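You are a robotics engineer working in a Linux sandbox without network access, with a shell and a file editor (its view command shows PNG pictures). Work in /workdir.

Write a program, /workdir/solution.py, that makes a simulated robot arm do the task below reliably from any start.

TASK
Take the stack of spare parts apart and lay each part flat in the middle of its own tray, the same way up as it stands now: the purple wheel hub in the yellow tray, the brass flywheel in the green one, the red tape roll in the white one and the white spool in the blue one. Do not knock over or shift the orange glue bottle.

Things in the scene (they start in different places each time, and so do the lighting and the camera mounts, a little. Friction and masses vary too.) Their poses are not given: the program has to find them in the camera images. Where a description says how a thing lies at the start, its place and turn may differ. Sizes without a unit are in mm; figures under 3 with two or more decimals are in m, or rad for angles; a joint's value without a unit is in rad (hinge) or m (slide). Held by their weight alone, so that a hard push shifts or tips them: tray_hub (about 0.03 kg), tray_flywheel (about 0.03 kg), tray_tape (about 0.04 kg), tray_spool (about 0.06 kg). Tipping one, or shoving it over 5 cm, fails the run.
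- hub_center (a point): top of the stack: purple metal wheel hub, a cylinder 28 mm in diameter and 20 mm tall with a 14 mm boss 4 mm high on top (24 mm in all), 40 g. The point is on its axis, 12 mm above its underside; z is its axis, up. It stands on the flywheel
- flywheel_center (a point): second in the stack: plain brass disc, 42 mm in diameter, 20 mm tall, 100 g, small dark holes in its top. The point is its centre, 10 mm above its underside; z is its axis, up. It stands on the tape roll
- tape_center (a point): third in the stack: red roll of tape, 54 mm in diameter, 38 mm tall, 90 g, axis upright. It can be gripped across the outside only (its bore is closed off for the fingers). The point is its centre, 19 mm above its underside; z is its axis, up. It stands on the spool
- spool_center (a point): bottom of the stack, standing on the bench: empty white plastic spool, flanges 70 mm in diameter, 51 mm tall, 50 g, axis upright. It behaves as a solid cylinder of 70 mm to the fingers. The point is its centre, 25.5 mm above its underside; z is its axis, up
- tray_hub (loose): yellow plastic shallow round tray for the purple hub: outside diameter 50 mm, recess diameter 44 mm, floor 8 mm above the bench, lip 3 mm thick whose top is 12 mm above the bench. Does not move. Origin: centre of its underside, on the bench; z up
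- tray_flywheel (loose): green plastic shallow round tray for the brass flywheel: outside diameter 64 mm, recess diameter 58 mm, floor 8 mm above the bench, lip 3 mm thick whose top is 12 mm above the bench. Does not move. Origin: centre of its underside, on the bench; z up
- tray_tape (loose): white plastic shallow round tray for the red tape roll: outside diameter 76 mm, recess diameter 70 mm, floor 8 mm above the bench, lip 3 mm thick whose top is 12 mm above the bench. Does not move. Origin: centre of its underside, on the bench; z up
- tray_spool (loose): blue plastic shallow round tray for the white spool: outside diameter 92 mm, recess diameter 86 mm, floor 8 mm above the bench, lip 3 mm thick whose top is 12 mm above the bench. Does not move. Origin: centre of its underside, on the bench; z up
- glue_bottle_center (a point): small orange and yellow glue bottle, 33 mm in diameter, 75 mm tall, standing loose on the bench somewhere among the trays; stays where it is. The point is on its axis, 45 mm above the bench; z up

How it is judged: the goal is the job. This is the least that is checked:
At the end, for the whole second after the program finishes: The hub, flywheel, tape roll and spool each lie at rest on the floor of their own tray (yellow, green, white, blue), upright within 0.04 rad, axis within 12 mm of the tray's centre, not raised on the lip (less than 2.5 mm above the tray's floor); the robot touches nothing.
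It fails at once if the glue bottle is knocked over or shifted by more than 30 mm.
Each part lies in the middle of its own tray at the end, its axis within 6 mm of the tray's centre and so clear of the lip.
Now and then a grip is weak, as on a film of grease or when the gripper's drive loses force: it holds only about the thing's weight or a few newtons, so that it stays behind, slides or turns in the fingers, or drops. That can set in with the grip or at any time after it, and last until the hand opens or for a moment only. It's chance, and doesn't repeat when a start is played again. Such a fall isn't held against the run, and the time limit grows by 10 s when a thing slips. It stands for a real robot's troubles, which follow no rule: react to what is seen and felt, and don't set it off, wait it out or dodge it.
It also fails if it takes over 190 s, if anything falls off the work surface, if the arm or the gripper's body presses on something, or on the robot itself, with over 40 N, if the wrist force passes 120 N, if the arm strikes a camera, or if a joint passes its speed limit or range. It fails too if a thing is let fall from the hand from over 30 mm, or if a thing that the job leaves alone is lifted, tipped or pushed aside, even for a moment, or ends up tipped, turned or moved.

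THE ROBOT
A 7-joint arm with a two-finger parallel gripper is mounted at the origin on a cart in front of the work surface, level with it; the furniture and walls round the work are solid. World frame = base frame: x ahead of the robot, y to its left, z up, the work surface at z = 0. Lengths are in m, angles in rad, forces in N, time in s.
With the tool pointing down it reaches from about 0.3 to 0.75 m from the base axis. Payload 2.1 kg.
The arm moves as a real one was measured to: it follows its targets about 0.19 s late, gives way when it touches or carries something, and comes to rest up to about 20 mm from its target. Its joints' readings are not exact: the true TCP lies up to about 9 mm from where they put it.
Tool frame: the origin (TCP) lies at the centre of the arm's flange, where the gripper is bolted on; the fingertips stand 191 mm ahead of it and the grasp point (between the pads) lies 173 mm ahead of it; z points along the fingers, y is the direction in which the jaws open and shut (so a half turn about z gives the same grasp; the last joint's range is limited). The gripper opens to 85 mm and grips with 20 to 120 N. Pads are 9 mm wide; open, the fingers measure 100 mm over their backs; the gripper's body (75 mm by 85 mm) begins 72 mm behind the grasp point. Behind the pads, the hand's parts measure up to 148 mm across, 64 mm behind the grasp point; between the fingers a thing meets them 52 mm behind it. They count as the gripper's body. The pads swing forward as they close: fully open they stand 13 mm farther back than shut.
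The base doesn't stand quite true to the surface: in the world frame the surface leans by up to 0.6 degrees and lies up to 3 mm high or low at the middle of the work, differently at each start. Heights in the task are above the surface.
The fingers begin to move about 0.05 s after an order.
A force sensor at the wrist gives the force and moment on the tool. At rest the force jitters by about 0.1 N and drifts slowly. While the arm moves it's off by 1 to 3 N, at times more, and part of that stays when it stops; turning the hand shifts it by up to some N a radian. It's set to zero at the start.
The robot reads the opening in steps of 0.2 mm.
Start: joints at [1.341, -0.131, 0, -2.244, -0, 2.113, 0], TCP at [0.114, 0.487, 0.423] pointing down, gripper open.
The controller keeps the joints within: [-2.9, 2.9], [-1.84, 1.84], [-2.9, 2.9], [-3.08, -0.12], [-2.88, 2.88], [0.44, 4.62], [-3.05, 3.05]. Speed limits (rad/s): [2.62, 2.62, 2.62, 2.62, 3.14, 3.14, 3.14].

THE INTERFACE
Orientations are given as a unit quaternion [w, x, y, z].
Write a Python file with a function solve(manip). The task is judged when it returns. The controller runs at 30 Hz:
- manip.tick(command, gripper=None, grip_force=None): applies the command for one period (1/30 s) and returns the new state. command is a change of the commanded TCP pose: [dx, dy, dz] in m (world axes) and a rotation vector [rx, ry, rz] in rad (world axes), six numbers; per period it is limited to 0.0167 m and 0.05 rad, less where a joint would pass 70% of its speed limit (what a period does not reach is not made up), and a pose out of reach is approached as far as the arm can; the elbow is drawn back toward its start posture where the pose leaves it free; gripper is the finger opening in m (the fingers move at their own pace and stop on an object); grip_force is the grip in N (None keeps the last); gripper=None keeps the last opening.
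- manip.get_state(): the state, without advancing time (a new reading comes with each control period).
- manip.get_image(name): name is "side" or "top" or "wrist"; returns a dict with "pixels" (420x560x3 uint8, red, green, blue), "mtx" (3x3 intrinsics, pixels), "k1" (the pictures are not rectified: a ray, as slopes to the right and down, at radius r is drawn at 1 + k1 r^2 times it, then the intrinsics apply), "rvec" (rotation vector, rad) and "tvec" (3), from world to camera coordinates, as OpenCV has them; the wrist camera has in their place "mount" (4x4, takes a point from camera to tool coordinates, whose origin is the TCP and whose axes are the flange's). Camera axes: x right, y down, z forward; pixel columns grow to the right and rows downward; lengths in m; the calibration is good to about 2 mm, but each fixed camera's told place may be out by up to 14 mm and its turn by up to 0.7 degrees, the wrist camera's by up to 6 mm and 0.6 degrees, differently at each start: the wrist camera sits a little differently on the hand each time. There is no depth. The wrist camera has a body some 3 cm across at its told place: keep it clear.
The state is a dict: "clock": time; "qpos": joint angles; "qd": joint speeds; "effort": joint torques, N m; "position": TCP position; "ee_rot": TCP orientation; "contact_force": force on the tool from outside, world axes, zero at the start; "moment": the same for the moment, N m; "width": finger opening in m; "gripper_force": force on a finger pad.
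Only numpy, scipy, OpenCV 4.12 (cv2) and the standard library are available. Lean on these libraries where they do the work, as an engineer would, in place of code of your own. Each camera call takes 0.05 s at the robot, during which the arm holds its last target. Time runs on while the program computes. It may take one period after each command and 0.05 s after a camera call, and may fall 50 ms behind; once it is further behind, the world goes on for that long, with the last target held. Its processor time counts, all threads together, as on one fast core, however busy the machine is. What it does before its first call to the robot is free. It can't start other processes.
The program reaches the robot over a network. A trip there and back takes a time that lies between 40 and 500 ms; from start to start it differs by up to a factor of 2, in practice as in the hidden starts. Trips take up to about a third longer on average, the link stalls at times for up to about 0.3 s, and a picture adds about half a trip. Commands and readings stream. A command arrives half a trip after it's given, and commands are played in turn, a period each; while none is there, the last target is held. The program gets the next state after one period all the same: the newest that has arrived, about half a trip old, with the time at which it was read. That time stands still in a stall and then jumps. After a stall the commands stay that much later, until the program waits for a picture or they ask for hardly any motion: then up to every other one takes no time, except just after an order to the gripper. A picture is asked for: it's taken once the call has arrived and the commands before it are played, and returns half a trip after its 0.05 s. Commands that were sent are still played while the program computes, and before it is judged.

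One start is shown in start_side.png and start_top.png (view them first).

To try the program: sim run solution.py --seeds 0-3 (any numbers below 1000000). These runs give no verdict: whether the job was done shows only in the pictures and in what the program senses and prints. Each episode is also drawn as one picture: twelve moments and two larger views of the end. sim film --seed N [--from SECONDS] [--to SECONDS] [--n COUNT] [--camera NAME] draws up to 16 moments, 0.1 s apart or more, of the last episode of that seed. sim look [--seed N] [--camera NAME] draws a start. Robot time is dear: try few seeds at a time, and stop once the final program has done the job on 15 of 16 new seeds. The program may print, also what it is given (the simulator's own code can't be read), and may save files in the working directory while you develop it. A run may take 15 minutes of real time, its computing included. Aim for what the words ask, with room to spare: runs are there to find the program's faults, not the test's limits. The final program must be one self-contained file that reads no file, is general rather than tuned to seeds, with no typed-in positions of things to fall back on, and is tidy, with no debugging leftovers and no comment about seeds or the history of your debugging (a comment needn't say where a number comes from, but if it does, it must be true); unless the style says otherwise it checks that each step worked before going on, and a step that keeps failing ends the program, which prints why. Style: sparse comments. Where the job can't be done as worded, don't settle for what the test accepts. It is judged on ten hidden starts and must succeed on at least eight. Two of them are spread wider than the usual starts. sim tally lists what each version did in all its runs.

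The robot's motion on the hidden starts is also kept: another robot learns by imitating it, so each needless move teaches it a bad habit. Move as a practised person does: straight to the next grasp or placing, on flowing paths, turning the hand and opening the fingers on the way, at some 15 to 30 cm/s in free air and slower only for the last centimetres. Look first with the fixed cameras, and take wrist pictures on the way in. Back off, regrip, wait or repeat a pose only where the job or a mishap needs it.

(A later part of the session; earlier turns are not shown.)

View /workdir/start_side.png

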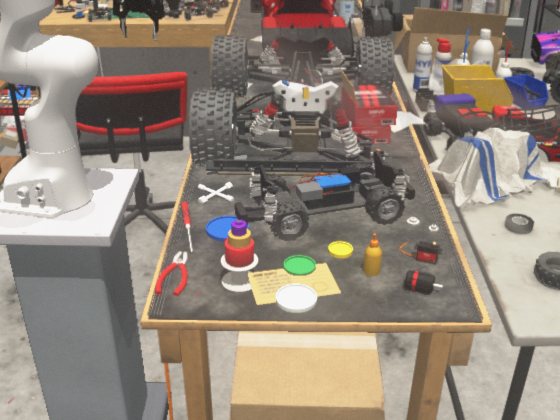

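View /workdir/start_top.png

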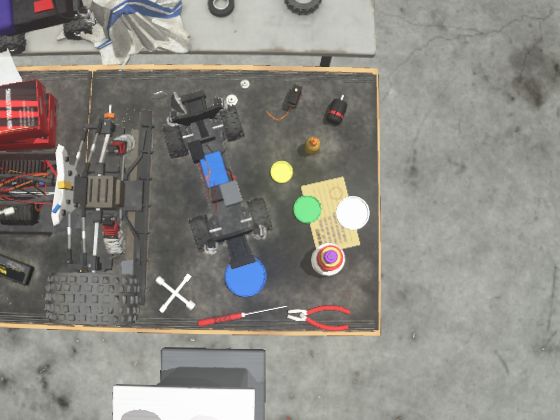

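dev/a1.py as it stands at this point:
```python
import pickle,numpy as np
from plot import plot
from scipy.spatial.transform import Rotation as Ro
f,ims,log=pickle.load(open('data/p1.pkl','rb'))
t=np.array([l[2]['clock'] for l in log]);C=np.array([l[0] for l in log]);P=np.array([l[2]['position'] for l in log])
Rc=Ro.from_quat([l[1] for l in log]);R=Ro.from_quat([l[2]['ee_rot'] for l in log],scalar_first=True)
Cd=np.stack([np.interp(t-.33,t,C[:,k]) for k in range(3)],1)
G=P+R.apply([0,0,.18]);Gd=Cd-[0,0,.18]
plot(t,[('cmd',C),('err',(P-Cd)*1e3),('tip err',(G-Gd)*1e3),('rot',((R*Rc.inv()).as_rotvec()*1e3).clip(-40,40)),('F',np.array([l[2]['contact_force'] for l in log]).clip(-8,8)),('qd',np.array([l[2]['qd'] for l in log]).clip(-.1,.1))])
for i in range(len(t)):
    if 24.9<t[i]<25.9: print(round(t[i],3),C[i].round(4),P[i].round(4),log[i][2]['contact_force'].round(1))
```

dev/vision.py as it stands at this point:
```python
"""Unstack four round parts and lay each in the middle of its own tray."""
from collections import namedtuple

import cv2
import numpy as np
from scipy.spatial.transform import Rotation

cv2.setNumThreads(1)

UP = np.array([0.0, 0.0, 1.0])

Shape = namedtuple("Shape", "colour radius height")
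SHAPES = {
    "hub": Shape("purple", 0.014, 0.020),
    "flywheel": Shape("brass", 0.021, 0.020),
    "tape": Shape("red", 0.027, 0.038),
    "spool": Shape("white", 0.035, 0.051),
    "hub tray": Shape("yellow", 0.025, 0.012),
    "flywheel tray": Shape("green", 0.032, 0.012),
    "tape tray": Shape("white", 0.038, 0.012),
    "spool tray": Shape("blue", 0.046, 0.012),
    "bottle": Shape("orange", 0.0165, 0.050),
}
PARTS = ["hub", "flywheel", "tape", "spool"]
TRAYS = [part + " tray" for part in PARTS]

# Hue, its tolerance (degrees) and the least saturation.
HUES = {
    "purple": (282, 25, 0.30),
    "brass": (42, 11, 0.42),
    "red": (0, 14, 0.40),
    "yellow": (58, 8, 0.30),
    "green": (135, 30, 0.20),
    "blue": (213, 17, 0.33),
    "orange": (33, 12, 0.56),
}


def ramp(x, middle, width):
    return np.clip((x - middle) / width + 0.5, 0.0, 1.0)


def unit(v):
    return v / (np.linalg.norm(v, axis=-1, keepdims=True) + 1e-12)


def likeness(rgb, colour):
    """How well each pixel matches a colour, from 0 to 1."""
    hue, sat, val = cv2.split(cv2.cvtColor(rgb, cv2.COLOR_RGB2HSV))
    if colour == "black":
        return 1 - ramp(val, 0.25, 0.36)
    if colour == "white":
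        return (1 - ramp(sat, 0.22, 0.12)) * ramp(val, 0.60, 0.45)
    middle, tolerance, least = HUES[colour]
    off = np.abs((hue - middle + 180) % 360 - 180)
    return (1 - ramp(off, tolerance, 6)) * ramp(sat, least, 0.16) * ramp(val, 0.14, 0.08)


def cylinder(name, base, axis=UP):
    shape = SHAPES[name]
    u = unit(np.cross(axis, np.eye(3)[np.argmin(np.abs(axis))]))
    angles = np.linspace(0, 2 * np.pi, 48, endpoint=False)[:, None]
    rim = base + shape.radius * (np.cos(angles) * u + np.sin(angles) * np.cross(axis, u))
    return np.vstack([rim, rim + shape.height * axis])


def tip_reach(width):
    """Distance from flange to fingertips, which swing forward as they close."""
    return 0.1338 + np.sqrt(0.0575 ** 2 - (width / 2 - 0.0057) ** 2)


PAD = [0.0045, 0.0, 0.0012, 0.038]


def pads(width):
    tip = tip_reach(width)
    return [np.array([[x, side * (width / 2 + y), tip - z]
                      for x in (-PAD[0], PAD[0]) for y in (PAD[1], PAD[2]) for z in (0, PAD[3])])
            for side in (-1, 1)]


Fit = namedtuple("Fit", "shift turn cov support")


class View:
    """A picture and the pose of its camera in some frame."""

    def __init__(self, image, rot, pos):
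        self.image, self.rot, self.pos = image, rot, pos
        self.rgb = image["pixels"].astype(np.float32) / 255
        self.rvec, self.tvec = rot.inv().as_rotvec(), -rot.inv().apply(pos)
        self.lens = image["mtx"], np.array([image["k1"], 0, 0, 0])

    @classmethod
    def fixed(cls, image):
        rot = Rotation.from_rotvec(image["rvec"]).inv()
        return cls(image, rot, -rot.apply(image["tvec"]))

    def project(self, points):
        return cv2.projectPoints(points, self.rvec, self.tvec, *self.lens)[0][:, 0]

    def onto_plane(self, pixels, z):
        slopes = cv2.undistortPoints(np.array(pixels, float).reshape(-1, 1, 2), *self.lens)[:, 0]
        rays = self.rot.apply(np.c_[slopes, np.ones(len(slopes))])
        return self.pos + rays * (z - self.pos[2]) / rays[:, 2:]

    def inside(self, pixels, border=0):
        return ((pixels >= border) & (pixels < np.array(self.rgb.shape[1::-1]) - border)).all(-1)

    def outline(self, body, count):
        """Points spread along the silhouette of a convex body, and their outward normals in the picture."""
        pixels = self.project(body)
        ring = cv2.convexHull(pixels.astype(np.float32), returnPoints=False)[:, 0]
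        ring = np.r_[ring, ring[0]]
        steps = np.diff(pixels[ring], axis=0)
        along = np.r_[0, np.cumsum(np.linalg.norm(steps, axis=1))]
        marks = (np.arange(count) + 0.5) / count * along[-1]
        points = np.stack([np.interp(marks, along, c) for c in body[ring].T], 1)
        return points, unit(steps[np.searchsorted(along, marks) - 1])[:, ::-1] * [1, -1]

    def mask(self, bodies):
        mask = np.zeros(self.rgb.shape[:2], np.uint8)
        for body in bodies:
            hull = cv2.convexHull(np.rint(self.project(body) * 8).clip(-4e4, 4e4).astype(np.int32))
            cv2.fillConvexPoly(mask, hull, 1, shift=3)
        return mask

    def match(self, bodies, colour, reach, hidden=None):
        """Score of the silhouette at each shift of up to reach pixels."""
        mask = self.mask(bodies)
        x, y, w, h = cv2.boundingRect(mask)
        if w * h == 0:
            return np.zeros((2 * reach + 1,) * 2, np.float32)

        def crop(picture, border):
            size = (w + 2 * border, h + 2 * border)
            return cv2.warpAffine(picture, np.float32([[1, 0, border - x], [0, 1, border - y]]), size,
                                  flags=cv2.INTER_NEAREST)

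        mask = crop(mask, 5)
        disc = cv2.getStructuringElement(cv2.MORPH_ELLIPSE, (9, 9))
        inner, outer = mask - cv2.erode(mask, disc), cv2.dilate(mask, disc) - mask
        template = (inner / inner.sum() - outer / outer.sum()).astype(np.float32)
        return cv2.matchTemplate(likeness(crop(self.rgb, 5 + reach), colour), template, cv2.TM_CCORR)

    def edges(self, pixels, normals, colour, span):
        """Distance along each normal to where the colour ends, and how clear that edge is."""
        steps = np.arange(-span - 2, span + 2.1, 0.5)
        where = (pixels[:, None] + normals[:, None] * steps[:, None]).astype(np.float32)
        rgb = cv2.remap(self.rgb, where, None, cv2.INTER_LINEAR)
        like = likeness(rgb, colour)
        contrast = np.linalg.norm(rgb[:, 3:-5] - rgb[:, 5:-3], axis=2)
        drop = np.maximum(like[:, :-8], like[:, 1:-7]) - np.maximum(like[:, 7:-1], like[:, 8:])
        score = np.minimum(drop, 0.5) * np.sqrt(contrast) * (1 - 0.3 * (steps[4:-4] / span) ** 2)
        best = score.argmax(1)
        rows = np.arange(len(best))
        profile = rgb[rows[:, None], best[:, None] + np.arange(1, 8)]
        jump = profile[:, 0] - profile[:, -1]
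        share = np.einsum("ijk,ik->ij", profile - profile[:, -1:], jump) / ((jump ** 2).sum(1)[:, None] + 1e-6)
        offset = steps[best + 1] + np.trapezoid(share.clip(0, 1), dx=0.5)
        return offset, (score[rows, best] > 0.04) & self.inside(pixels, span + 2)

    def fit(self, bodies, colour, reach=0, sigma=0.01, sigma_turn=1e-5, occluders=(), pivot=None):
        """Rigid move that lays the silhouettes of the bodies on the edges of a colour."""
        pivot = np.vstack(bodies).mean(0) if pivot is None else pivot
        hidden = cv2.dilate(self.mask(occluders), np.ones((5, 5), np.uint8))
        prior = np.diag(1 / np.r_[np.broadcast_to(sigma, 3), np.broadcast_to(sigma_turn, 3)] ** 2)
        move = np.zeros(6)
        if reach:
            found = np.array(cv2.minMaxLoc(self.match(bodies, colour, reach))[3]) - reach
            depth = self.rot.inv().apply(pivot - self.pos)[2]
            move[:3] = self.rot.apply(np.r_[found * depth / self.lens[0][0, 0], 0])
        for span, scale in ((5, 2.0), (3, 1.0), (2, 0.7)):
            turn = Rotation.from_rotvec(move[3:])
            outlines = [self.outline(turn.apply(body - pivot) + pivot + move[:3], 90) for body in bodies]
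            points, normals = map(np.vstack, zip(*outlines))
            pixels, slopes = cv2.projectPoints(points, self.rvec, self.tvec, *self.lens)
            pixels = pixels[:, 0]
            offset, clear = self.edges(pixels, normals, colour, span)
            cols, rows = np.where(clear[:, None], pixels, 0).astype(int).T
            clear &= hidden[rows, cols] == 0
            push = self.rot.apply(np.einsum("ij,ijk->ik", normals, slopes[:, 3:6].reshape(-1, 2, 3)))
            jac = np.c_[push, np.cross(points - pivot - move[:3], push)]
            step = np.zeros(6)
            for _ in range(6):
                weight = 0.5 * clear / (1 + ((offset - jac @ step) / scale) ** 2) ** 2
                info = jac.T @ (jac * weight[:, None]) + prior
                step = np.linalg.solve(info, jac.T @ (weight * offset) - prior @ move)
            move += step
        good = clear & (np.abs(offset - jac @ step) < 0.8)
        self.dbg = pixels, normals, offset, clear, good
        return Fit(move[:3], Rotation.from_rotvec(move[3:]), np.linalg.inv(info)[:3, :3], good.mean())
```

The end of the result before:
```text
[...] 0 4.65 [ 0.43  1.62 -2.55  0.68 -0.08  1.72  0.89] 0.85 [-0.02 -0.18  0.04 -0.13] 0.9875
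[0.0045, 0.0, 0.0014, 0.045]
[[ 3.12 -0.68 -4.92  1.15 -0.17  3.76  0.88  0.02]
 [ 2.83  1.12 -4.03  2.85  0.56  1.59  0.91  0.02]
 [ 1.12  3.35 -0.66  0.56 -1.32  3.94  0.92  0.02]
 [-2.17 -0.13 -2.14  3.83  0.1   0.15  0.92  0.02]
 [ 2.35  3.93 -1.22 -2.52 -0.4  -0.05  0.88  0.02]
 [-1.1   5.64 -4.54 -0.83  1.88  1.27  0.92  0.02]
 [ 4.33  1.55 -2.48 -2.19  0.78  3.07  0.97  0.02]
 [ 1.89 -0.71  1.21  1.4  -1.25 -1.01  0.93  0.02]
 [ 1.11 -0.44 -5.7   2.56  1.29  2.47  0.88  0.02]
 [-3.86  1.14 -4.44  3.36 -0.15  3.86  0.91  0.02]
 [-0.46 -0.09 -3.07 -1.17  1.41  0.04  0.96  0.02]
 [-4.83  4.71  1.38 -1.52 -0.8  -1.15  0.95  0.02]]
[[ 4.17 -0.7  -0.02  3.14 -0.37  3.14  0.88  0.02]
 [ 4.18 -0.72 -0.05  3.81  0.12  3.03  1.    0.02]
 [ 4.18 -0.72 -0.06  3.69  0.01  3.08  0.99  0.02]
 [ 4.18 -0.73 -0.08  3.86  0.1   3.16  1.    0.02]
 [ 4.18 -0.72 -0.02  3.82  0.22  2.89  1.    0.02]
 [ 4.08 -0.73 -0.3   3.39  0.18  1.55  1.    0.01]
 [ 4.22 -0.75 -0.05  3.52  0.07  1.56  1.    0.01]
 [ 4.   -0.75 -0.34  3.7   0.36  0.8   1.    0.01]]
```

```bash
cd /workdir; sed -i 's/^PAD = .*/PAD = [0.0045, 0.0, 0.0014, 0.045]/' dev/vision.py; cat > dev/t_w.py <<'E'
import pickle,numpy as np,cv2,time
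from vision import *
np.set_printoptions(precision=1,suppress=True,linewidth=150)
fx,ims,log=pickle.load(open('data/p1.pkl','rb'))
im=ims[0][0];M=im['mount'];R=Rotation.from_matrix(M[:3,:3]);pv=np.array([0,0,.175])
f=View(im,R,M[:3,3]).fit(pads(ims[0][2]['width']),'black',25,.004,.005,pivot=pv)
R=f.turn.inv()*R;p=f.turn.inv().apply(M[:3,3]-pv-f.shift)+pv
G={'hub':[.615,-.345,.109],'flywheel':[.615,-.345,.089],'tape':[.615,-.345,.051],'spool':[.615,-.345,0],'hub tray':[.59,-.24,0],'flywheel tray':[.43,-.24,0],'tape tray':[.465,-.34,0],'spool tray':[.42,-.115,0],'bottle':[.40,-.38,0]}
G={k:np.array(v) for k,v in G.items()};res={k:[] for k in G};tiles=[]
for i,(im,a,b,_) in enumerate(ims):
    if i==0: continue
    T=Rotation.from_quat(b['ee_rot'],scalar_first=True);v=View(im,T*R,b['position']+T.apply(p))
    I=cv2.resize(im['pixels'][...,::-1],None,fx=1.7,fy=1.7)
    for k,g in G.items():
        if not v.inside(v.project(g[None])).all(): continue
        occ=[cylinder(q,G[q]) for q in PARTS[:PARTS.index(k)]] if k in PARTS else []
        f=v.fit([cylinder(k,g)],SHAPES[k].colour,20,.01,occluders=occ)
        res[k].append((i,(g+f.shift)*1e3,np.sqrt(np.diag(f.cov))*1e3,round(f.support,2)))
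        if i<3 and f.support>.3: G[k]=g+f.shift
        for a,gg in zip(v.dbg[0],v.dbg[4]): cv2.circle(I,tuple(((a+.5)*1.7).astype(int)),1,(0,255,0) if gg else (0,0,255),-1)
    tiles.append(I)
for k in res:
    print(k)
    for r in res[k]: print('  ',*r)
cv2.imwrite('m.png',np.vstack([np.hstack([tiles[1],tiles[4]]),np.hstack([tiles[7],tiles[10]])]))
E
python3 dev/t_w.py
```

View /workdir/m.png

```text
hub
   1 [ 608.6 -364.9   99.9] [1.3 0.7 3.1] 1.0
   2 [ 605.  -354.8   99.7] [1.2 0.5 3.1] 1.0
   3 [ 606.6 -356.3   97.3] [0.8 0.3 2.1] 0.99
   4 [ 602.2 -352.7  103.5] [0.7 0.2 2. ] 0.97
   5 [ 602.2 -351.8  105.9] [0.5 0.2 1.3] 0.97
   6 [ 605.6 -355.   106.3] [0.6 0.7 1.3] 0.99
   7 [ 607.9 -354.1  107.8] [2.1 1.9 2.9] 0.41
flywheel
   1 [ 605.9 -363.3   87.1] [1.2 0.6 3.5] 0.67
   2 [ 602.3 -353.3   87.5] [1.1 0.5 3.2] 0.67
   3 [ 605.2 -355.6   82.3] [0.6 0.2 2.3] 0.7
   4 [ 600.9 -352.    88.8] [0.5 0.2 2.1] 0.64
   5 [ 601.2 -351.3   89.2] [0.4 0.2 1.5] 0.68
   6 [ 604.3 -353.    89.7] [0.6 0.6 1.5] 0.73
   7 [ 605.3 -351.4   91.2] [0.7 0.6 1.1] 0.49
tape
   1 [ 604.3 -364.8   49.6] [1.  0.6 3.5] 0.67
   2 [ 600.4 -354.4   51.6] [0.9 0.5 3.5] 0.66
   3 [ 603.7 -357.1   45.5] [0.5 0.4 2.6] 0.62
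   4 [ 599.2 -353.4   53.4] [0.4 0.2 2.3] 0.67
   5 [ 599.4 -352.6   54.5] [0.3 0.2 1.5] 0.69
   6 [ 602.2 -352.9   55.4] [0.5 0.5 1.6] 0.69
   7 [ 602.7 -350.8   56.6] [0.5 0.5 1.3] 0.58
   8 [ 600.4 -354.4   51.6] [10. 10. 10.] 0.0
spool
   1 [ 603.3 -367.5    1.8] [1.9 1.3 5.1] 0.27
   2 [ 612.5 -360.6    3.1] [1.8 0.8 7.3] 0.29
   3 [ 611.3 -361.2    1. ] [1.3 1.2 8.5] 0.19
   4 [ 607.1 -357.    -1.6] [0.7 0.5 4.4] 0.27
   5 [ 607.9 -355.1    1.3] [0.7 0.5 4.2] 0.27
   6 [ 602.6 -355.7    4.7] [1.1 1.3 2. ] 0.23
   7 [ 603.4 -353.8    4.7] [0.9 1.  1.2] 0.18
   8 [ 609.3 -355.4    0.5] [6.1 4.1 7.9] 0.04
   9 [ 609.3 -352.7    0. ] [ 8.1  6.1 10. ] 0.01
   10 [ 615. -345.    0.] [10. 10. 10.] 0.0
hub tray
   1 [ 585.2 -262.9  -11.3] [1.  0.4 3.6] 1.0
   2 [ 581.  -252.3  -10.6] [0.9 0.5 3.5] 0.99
   3 [ 583.  -254.7  -14.3] [0.6 0.7 2.9] 0.82
   4 [ 578.6 -250.5   -8.8] [0.6 0.8 3. ] 0.8
   5 [ 580.3 -246.7  -14.9] [0.5 0.7 2.4] 0.71
   6 [ 581.8 -252.8   -3.7] [0.5 0.2 2. ] 0.96
   7 [ 584.2 -251.1   -5.3] [0.7 0.3 1.6] 0.59
   8 [ 586.2 -255.7   -5.7] [6.1 0.5 7.6] 0.19
   9 [ 593.4 -254.1    2.1] [4.4 2.8 6.7] 0.38
   10 [ 592.6 -251.7   -2.6] [5.4 3.7 6.8] 0.2
flywheel tray
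   1 [ 419.4 -264.8   -2.8] [0.3 0.3 2.3] 1.0
   2 [ 414.7 -255.4   -3.8] [0.4 0.4 2.8] 0.79
   8 [ 420.6 -251.8   -1.8] [0.5 0.2 1.5] 0.82
   9 [ 423.7 -253.5   -1.2] [0.3 0.6 1.2] 0.99
   10 [ 424.3 -252.7   -0.8] [0.3 0.5 0.9] 0.97
   11 [ 424.7 -251.5    0.3] [0.5 0.7 1.4] 0.47
tape tray
   1 [ 460.7 -363.4    0. ] [0.2 0.4 2. ] 1.0
   2 [ 457.3 -354.     0.8] [0.3 0.3 1.9] 1.0
   3 [ 460.6 -356.6   -5.7] [0.3 0.2 1.7] 0.79
   4 [ 456.  -353.5    2.1] [0.3 0.3 2.6] 0.6
   5 [ 456.1 -352.8    3.8] [0.3 0.3 3.2] 0.48
   6 [ 459.4 -355.    -2. ] [0.4 0.8 2.1] 0.47
   7 [ 459.1 -359.2   -9.6] [0.3 1.  2. ] 0.4
   8 [ 462.8 -350.4   -0. ] [0.5 0.5 1.1] 0.96
   9 [ 467.1 -354.1    6.9] [1.9 3.4 5.5] 0.36
spool tray
   1 [ 410.  -135.2  -11.6] [0.6 0.9 2.4] 0.52
   2 [ 406.3 -126.9   -9. ] [0.7 1.2 3. ] 0.4
   8 [ 410.1 -124.9   -1.3] [0.3 0.5 1.3] 0.66
   9 [ 413.  -125.9    2.3] [0.2 0.2 1. ] 0.78
   10 [ 413.5 -125.     2.3] [0.2 0.2 0.7] 0.78
   11 [ 415.  -123.8    2.2] [0.2 0.1 0.4] 0.74
bottle
   1 [ 390.1 -410.1   -2.6] [0.9 1.5 4.9] 0.6
   2 [ 386.4 -402.3   -3.5] [1.4 2.  9.2] 0.38
   8 [ 393.  -399.4   -2.4] [0.3 1.1 1.9] 0.79
```

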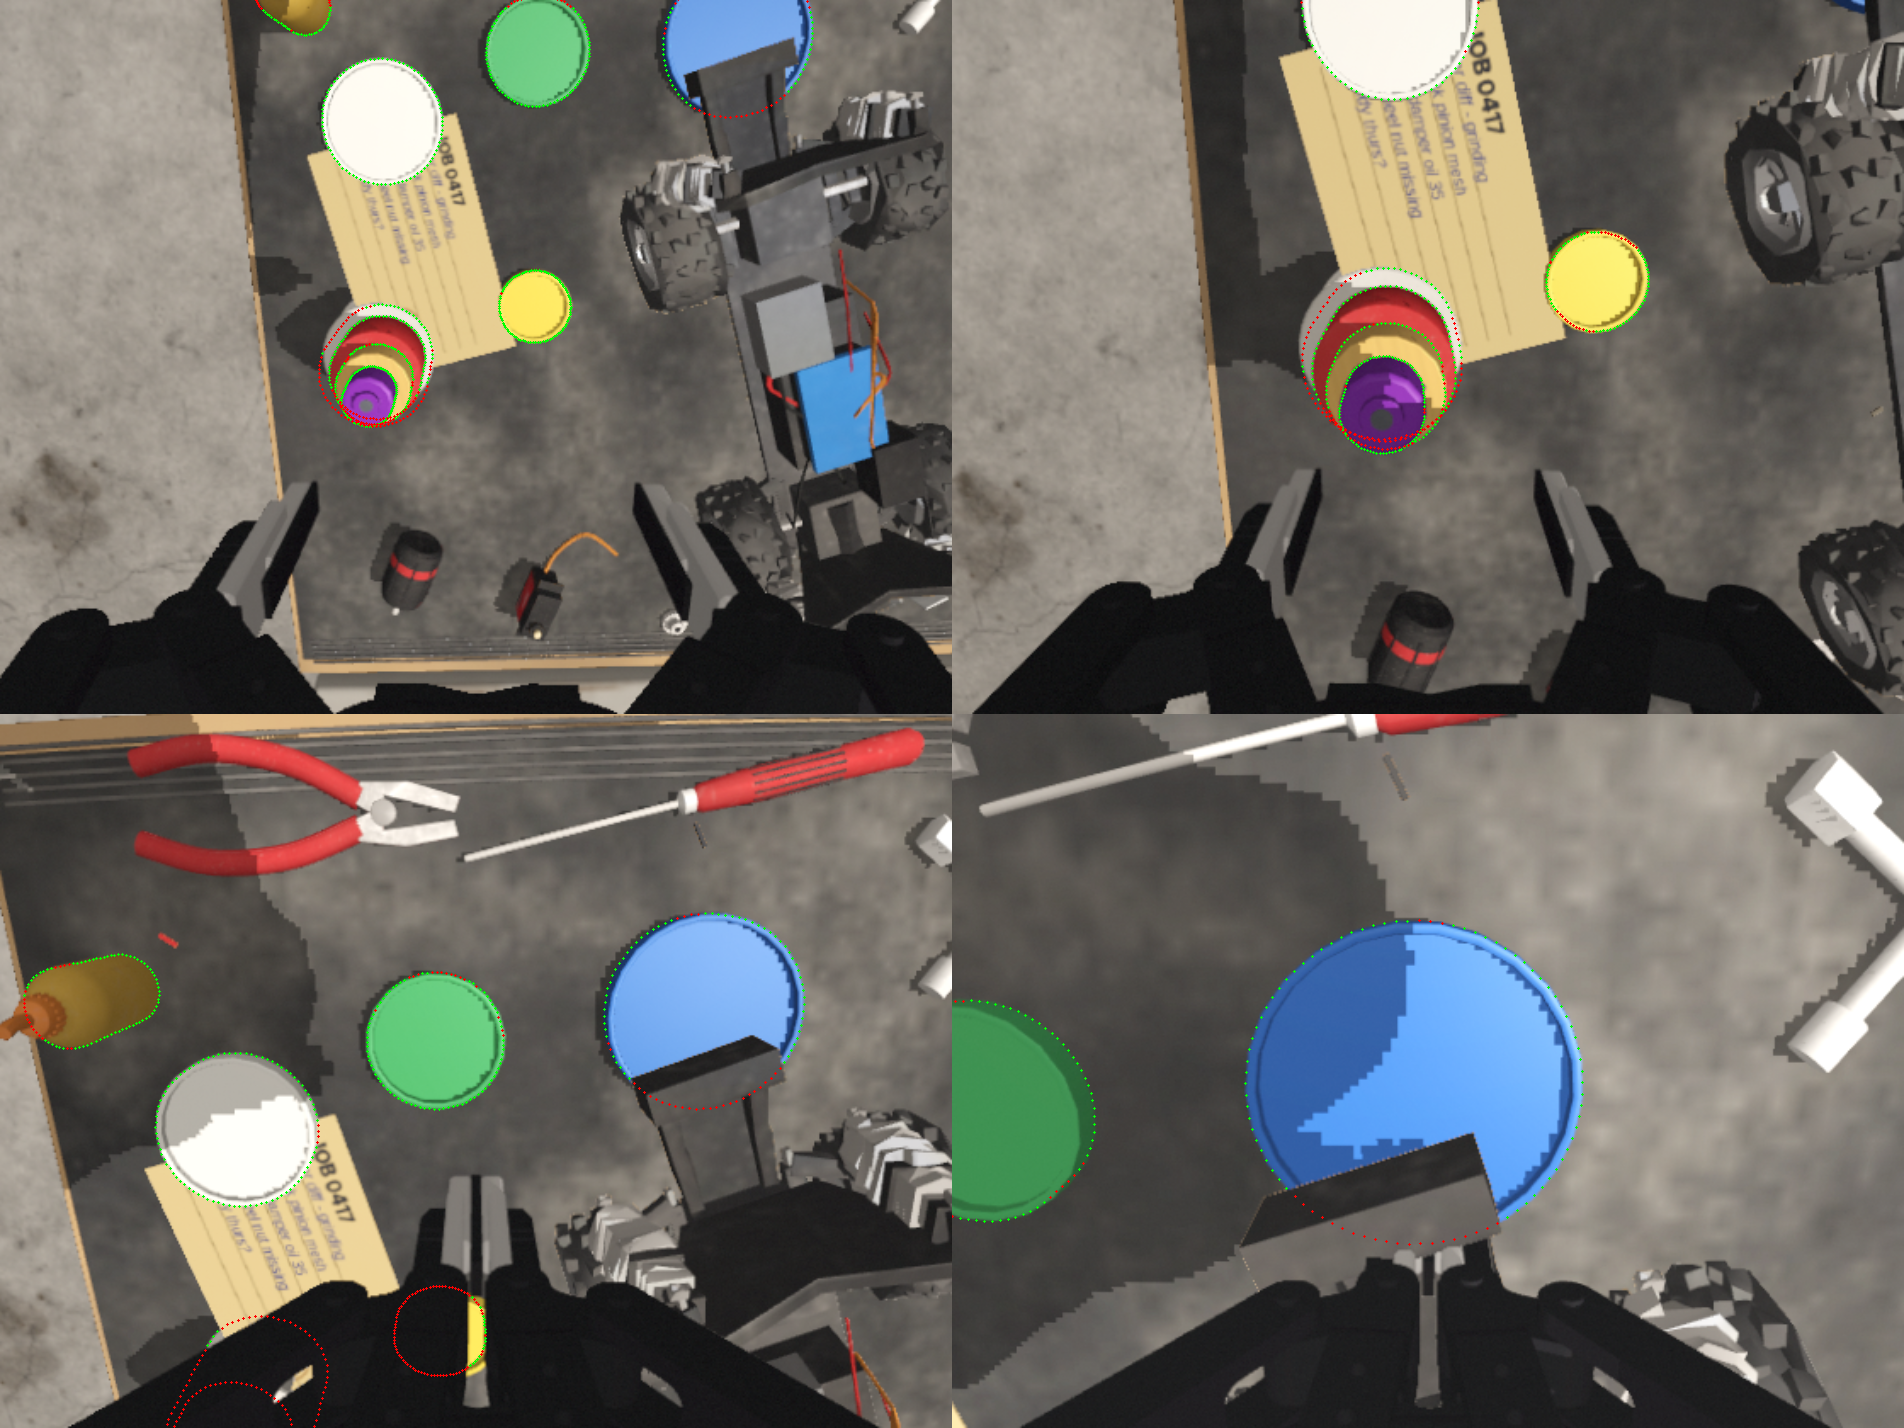

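```bash
cd /workdir; cat >> dev/vision.py <<'E'


def stack_height(part):
    return sum(SHAPES[below].height for below in PARTS[PARTS.index(part) + 1:])


def candidates(view, name, z, count=4):
    """The likeliest places within the arm's reach of an upright thing whose underside is at height z."""
    shape = SHAPES[name]
    middle = z + shape.height / 2
    centre = np.array(view.rgb.shape[1::-1]) / 2
    reach = int(centre.max())
    base = view.onto_plane(centre, middle)[0] - UP * shape.height / 2
    score = view.match([cylinder(name, base)], shape.colour, reach)
    rows, cols = np.nonzero((score > 0.12) & (score == cv2.dilate(score, np.ones((15, 15), np.uint8))))
    order = np.argsort(-score[rows, cols])
    if not len(order):
        return []
    places = view.onto_plane(np.c_[cols, rows][order] - reach + centre, middle) - UP * shape.height / 2
    radius = np.hypot(*places[:, :2].T)
    return places[(radius > 0.3) & (radius < 0.85) & (places[:, 0] > 0.3)][:count]


def search(top, side, name, z, taken):
    best, best_score = None, 0.0
    for place in candidates(top, name, z):
        if any(np.linalg.norm((place - p)[:2]) < 0.045 for p in taken):
            continue
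        colour = SHAPES[name].colour
        above = top.fit([cylinder(name, place)], colour, 2, [0.005, 0.005, 0.001])
        place = place + above.shift
        beside = side.fit([cylinder(name, place)], colour, 18, [0.02, 0.02, 0.001])
        score = above.support + 0.6 * beside.support
        top.log.append((name, round(above.support,2), round(beside.support,2)))
        if score > best_score:
            best, best_score = place, score
    return best
E
cat > dev/t_top.py <<'E'
import glob,pickle,numpy as np,cv2,time
from vision import *
S=[pickle.load(open(f,'rb')) for f in sorted(glob.glob('data/s_*'))]
tiles=[];t2=[]
for s in S:
    t=time.time();top,side=View.fixed(s['top']),View.fixed(s['side']);top.log=[];P={}
    for n in ['hub']+TRAYS+['bottle']:
        P[n]=search(top,side,n,stack_height(n) if n in PARTS else 0,list(P.values()))
    print(round(time.time()-t,2),[(a,float(b),float(c)) for a,b,c in top.log])
    I=s['top']['pixels'][...,::-1].copy()
    for n,p in P.items(): cv2.circle(I,tuple(top.project(p[None])[0].astype(int)),3,(0,0,0),-1)
    tiles.append(I[60:350,150:400])
    g=cv2.GaussianBlur(top.rgb.mean(2),(0,0),.7);e=np.abs(g-cv2.medianBlur(g,5))+np.abs(cv2.Laplacian(g,-1))
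    e=cv2.morphologyEx(g,cv2.MORPH_GRADIENT,np.ones((3,3)))/cv2.blur(g,(5,5))
    t2.append((e*500).clip(0,255).astype('u1')[60:350,150:400,None].repeat(3,2))
cv2.imwrite('m.png',cv2.resize(np.vstack([np.hstack(T[i:i+6]) for i in (0,6) for T in (tiles,t2)]),None,fx=1.25,fy=1.25))
E
python3 dev/t_top.py
```

View /workdir/m.png

```text
0.53 [('hub', 1.0, 0.99), ('hub', 1.0, 0.99), ('hub', 1.0, 0.99), ('hub', 1.0, 0.99), ('hub tray', 1.0, 0.56), ('hub tray', 1.0, 0.56), ('hub tray', 0.33, 0.33), ('flywheel tray', 0.67, 0.68), ('flywheel tray', 0.14, 0.68), ('flywheel tray', 0.14, 0.68), ('tape tray', 0.99, 0.93), ('tape tray', 0.2, 0.44), ('tape tray', 0.28, 0.39), ('spool tray', 0.93, 0.99), ('spool tray', 0.18, 0.0), ('spool tray', 0.2, 0.0), ('bottle', 0.64, 0.91), ('bottle', 0.08, 0.01), ('bottle', 0.23, 0.11), ('bottle', 0.06, 0.0)]
0.38 [('hub', 0.99, 0.83), ('hub', 0.99, 0.83), ('hub tray', 0.99, 0.57), ('flywheel tray', 0.97, 0.56), ('tape tray', 1.0, 0.92), ('tape tray', 0.19, 0.37), ('tape tray', 0.3, 0.31), ('spool tray', 1.0, 0.81), ('spool tray', 0.2, 0.24), ('spool tray', 0.22, 0.0), ('bottle', 0.56, 0.63), ('bottle', 0.24, 0.09), ('bottle', 0.12, 0.0), ('bottle', 0.11, 0.0)]
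0.38 [('hub', 0.98, 0.78), ('hub', 0.98, 0.79), ('hub', 0.97, 0.78), ('hub', 0.97, 0.79), ('hub tray', 1.0, 0.53), ('hub tray', 0.28, 0.4), ('hub tray', 0.32, 0.42), ('flywheel tray', 0.92, 0.64), ('tape tray', 0.7, 0.8), ('tape tray', 0.29, 0.13), ('tape tray', 0.22, 0.28), ('spool tray', 1.0, 0.7), ('spool tray', 0.2, 0.26), ('spool tray', 0.2, 0.0), ('bottle', 0.8, 0.81), ('bottle', 0.2, 0.02), ('bottle', 0.13, 0.02), ('bottle', 0.12, 0.0)]
0.34 [('hub', 0.92, 0.61), ('hub tray', 1.0, 0.52), ('flywheel tray', 0.88, 0.64), ('tape tray', 1.0, 0.62), ('tape tray', 0.18, 0.37), ('tape tray', 0.31, 0.18), ('spool tray', 1.0, 0.43), ('spool tray', 0.22, 0.26), ('spool tray', 0.24, 0.22), ('bottle', 1.0, 0.81), ('bottle', 0.2, 0.0), ('bottle', 0.18, 0.0), ('bottle', 0.17, 0.0)]
0.37 [('hub', 1.0, 0.97), ('hub', 1.0, 0.97), ('hub', 1.0, 0.97), ('hub tray', 0.97, 0.46), ('hub tray', 0.29, 0.13), ('flywheel tray', 0.96, 0.82), ('tape tray', 1.0, 1.0), ('tape tray', 0.19, 0.27), ('tape tray', 0.23, 0.29), ('spool tray', 1.0, 0.98), ('spool tray', 0.18, 0.0), ('spool tray', 0.21, 0.0), ('bottle', 0.73, 0.91), ('bottle', 0.21, 0.07), ('bottle', 0.16, 0.0), ('bottle', 0.13, 0.07)]
0.32 [('hub', 1.0, 0.7), ('hub tray', 0.98, 0.59), ('flywheel tray', 1.0, 0.67), ('tape tray', 0.84, 0.66), ('tape tray', 0.29, 0.39), ('tape tray', 0.21, 0.41), ('spool tray', 1.0, 0.6), ('spool tray', 0.19, 0.26), ('spool tray', 0.19, 0.0), ('bottle', 0.84, 0.78), ('bottle', 0.23, 0.06), ('bottle', 0.09, 0.0), ('bottle', 0.12, 0.02)]
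0.34 [('hub', 1.0, 0.96), ('hub', 1.0, 0.96), ('hub', 1.0, 0.96), ('hub tray', 1.0, 0.79), ('flywheel tray', 1.0, 0.76), ('tape tray', 0.98, 0.76), ('tape tray', 0.21, 0.38), ('tape tray', 0.34, 0.38), ('spool tray', 0.97, 0.9), ('spool tray', 0.2, 0.27), ('spool tray', 0.22, 0.0), ('bottle', 0.67, 0.89), ('bottle', 0.18, 0.0), ('bottle', 0.17, 0.07), ('bottle', 0.11, 0.0)]
0.33 [('hub', 1.0, 0.98), ('hub tray', 0.99, 0.53), ('flywheel tray', 1.0, 0.9), ('tape tray', 1.0, 0.5), ('tape tray', 0.24, 0.48), ('tape tray', 0.33, 0.01), ('spool tray', 1.0, 0.9), ('spool tray', 0.19, 0.0), ('spool tray', 0.2, 0.0), ('bottle', 1.0, 0.84), ('bottle', 0.07, 0.0), ('bottle', 0.18, 0.0), ('bottle', 0.23, 0.0)]
0.38 [('hub', 1.0, 0.99), ('hub', 1.0, 0.99), ('hub', 1.0, 0.99), ('hub', 1.0, 0.99), ('hub tray', 0.91, 0.48), ('flywheel tray', 1.0, 0.97), ('tape tray', 1.0, 1.0), ('tape tray', 0.22, 0.37), ('tape tray', 0.28, 0.41), ('spool tray', 0.8, 0.77), ('spool tray', 0.16, 0.0), ('spool tray', 0.22, 0.0), ('spool tray', 0.13, 0.78), ('bottle', 0.83, 0.9), ('bottle', 0.17, 0.0), ('bottle', 0.07, 0.01), ('bottle', 0.21, 0.08)]
0.37 [('hub', 1.0, 0.89), ('hub', 1.0, 0.9), ('hub', 1.0, 0.89), ('hub', 1.0, 0.9), ('hub tray', 0.91, 0.13), ('hub tray', 0.33, 0.28), ('hub tray', 0.22, 0.3), ('flywheel tray', 0.88, 0.84), ('tape tray', 1.0, 0.98), ('tape tray', 0.27, 0.34), ('tape tray', 0.19, 0.38), ('spool tray', 0.99, 0.52), ('spool tray', 0.2, 0.26), ('spool tray', 0.21, 0.0), ('bottle', 0.63, 0.87), ('bottle', 0.14, 0.0), ('bottle', 0.18, 0.07), ('bottle', 0.17, 0.03)]
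0.35 [('hub', 1.0, 0.71), ('hub tray', 0.79, 0.04), ('flywheel tray', 1.0, 0.59), ('tape tray', 1.0, 0.59), ('tape tray', 0.29, 0.1), ('tape tray', 0.16, 0.29), ('spool tray', 1.0, 0.53), ('spool tray', 0.19, 0.23), ('spool tray', 0.23, 0.0), ('bottle', 0.98, 0.8), ('bottle', 0.24, 0.0), ('bottle', 0.17, 0.04), ('bottle', 0.22, 0.0)]
0.36 [('hub', 0.97, 0.79), ('hub tray', 0.8, 0.27), ('flywheel tray', 0.97, 0.57), ('tape tray', 1.0, 0.78), ('tape tray', 0.19, 0.36), ('tape tray', 0.36, 0.33), ('spool tray', 1.0, 0.43), ('spool tray', 1.0, 0.43), ('spool tray', 0.2, 0.23), ('spool tray', 0.22, 0.24), ('bottle', 0.63, 0.74), ('bottle', 0.1, 0.0), ('bottle', 0.21, 0.04), ('bottle', 0.04, 0.0)]
```

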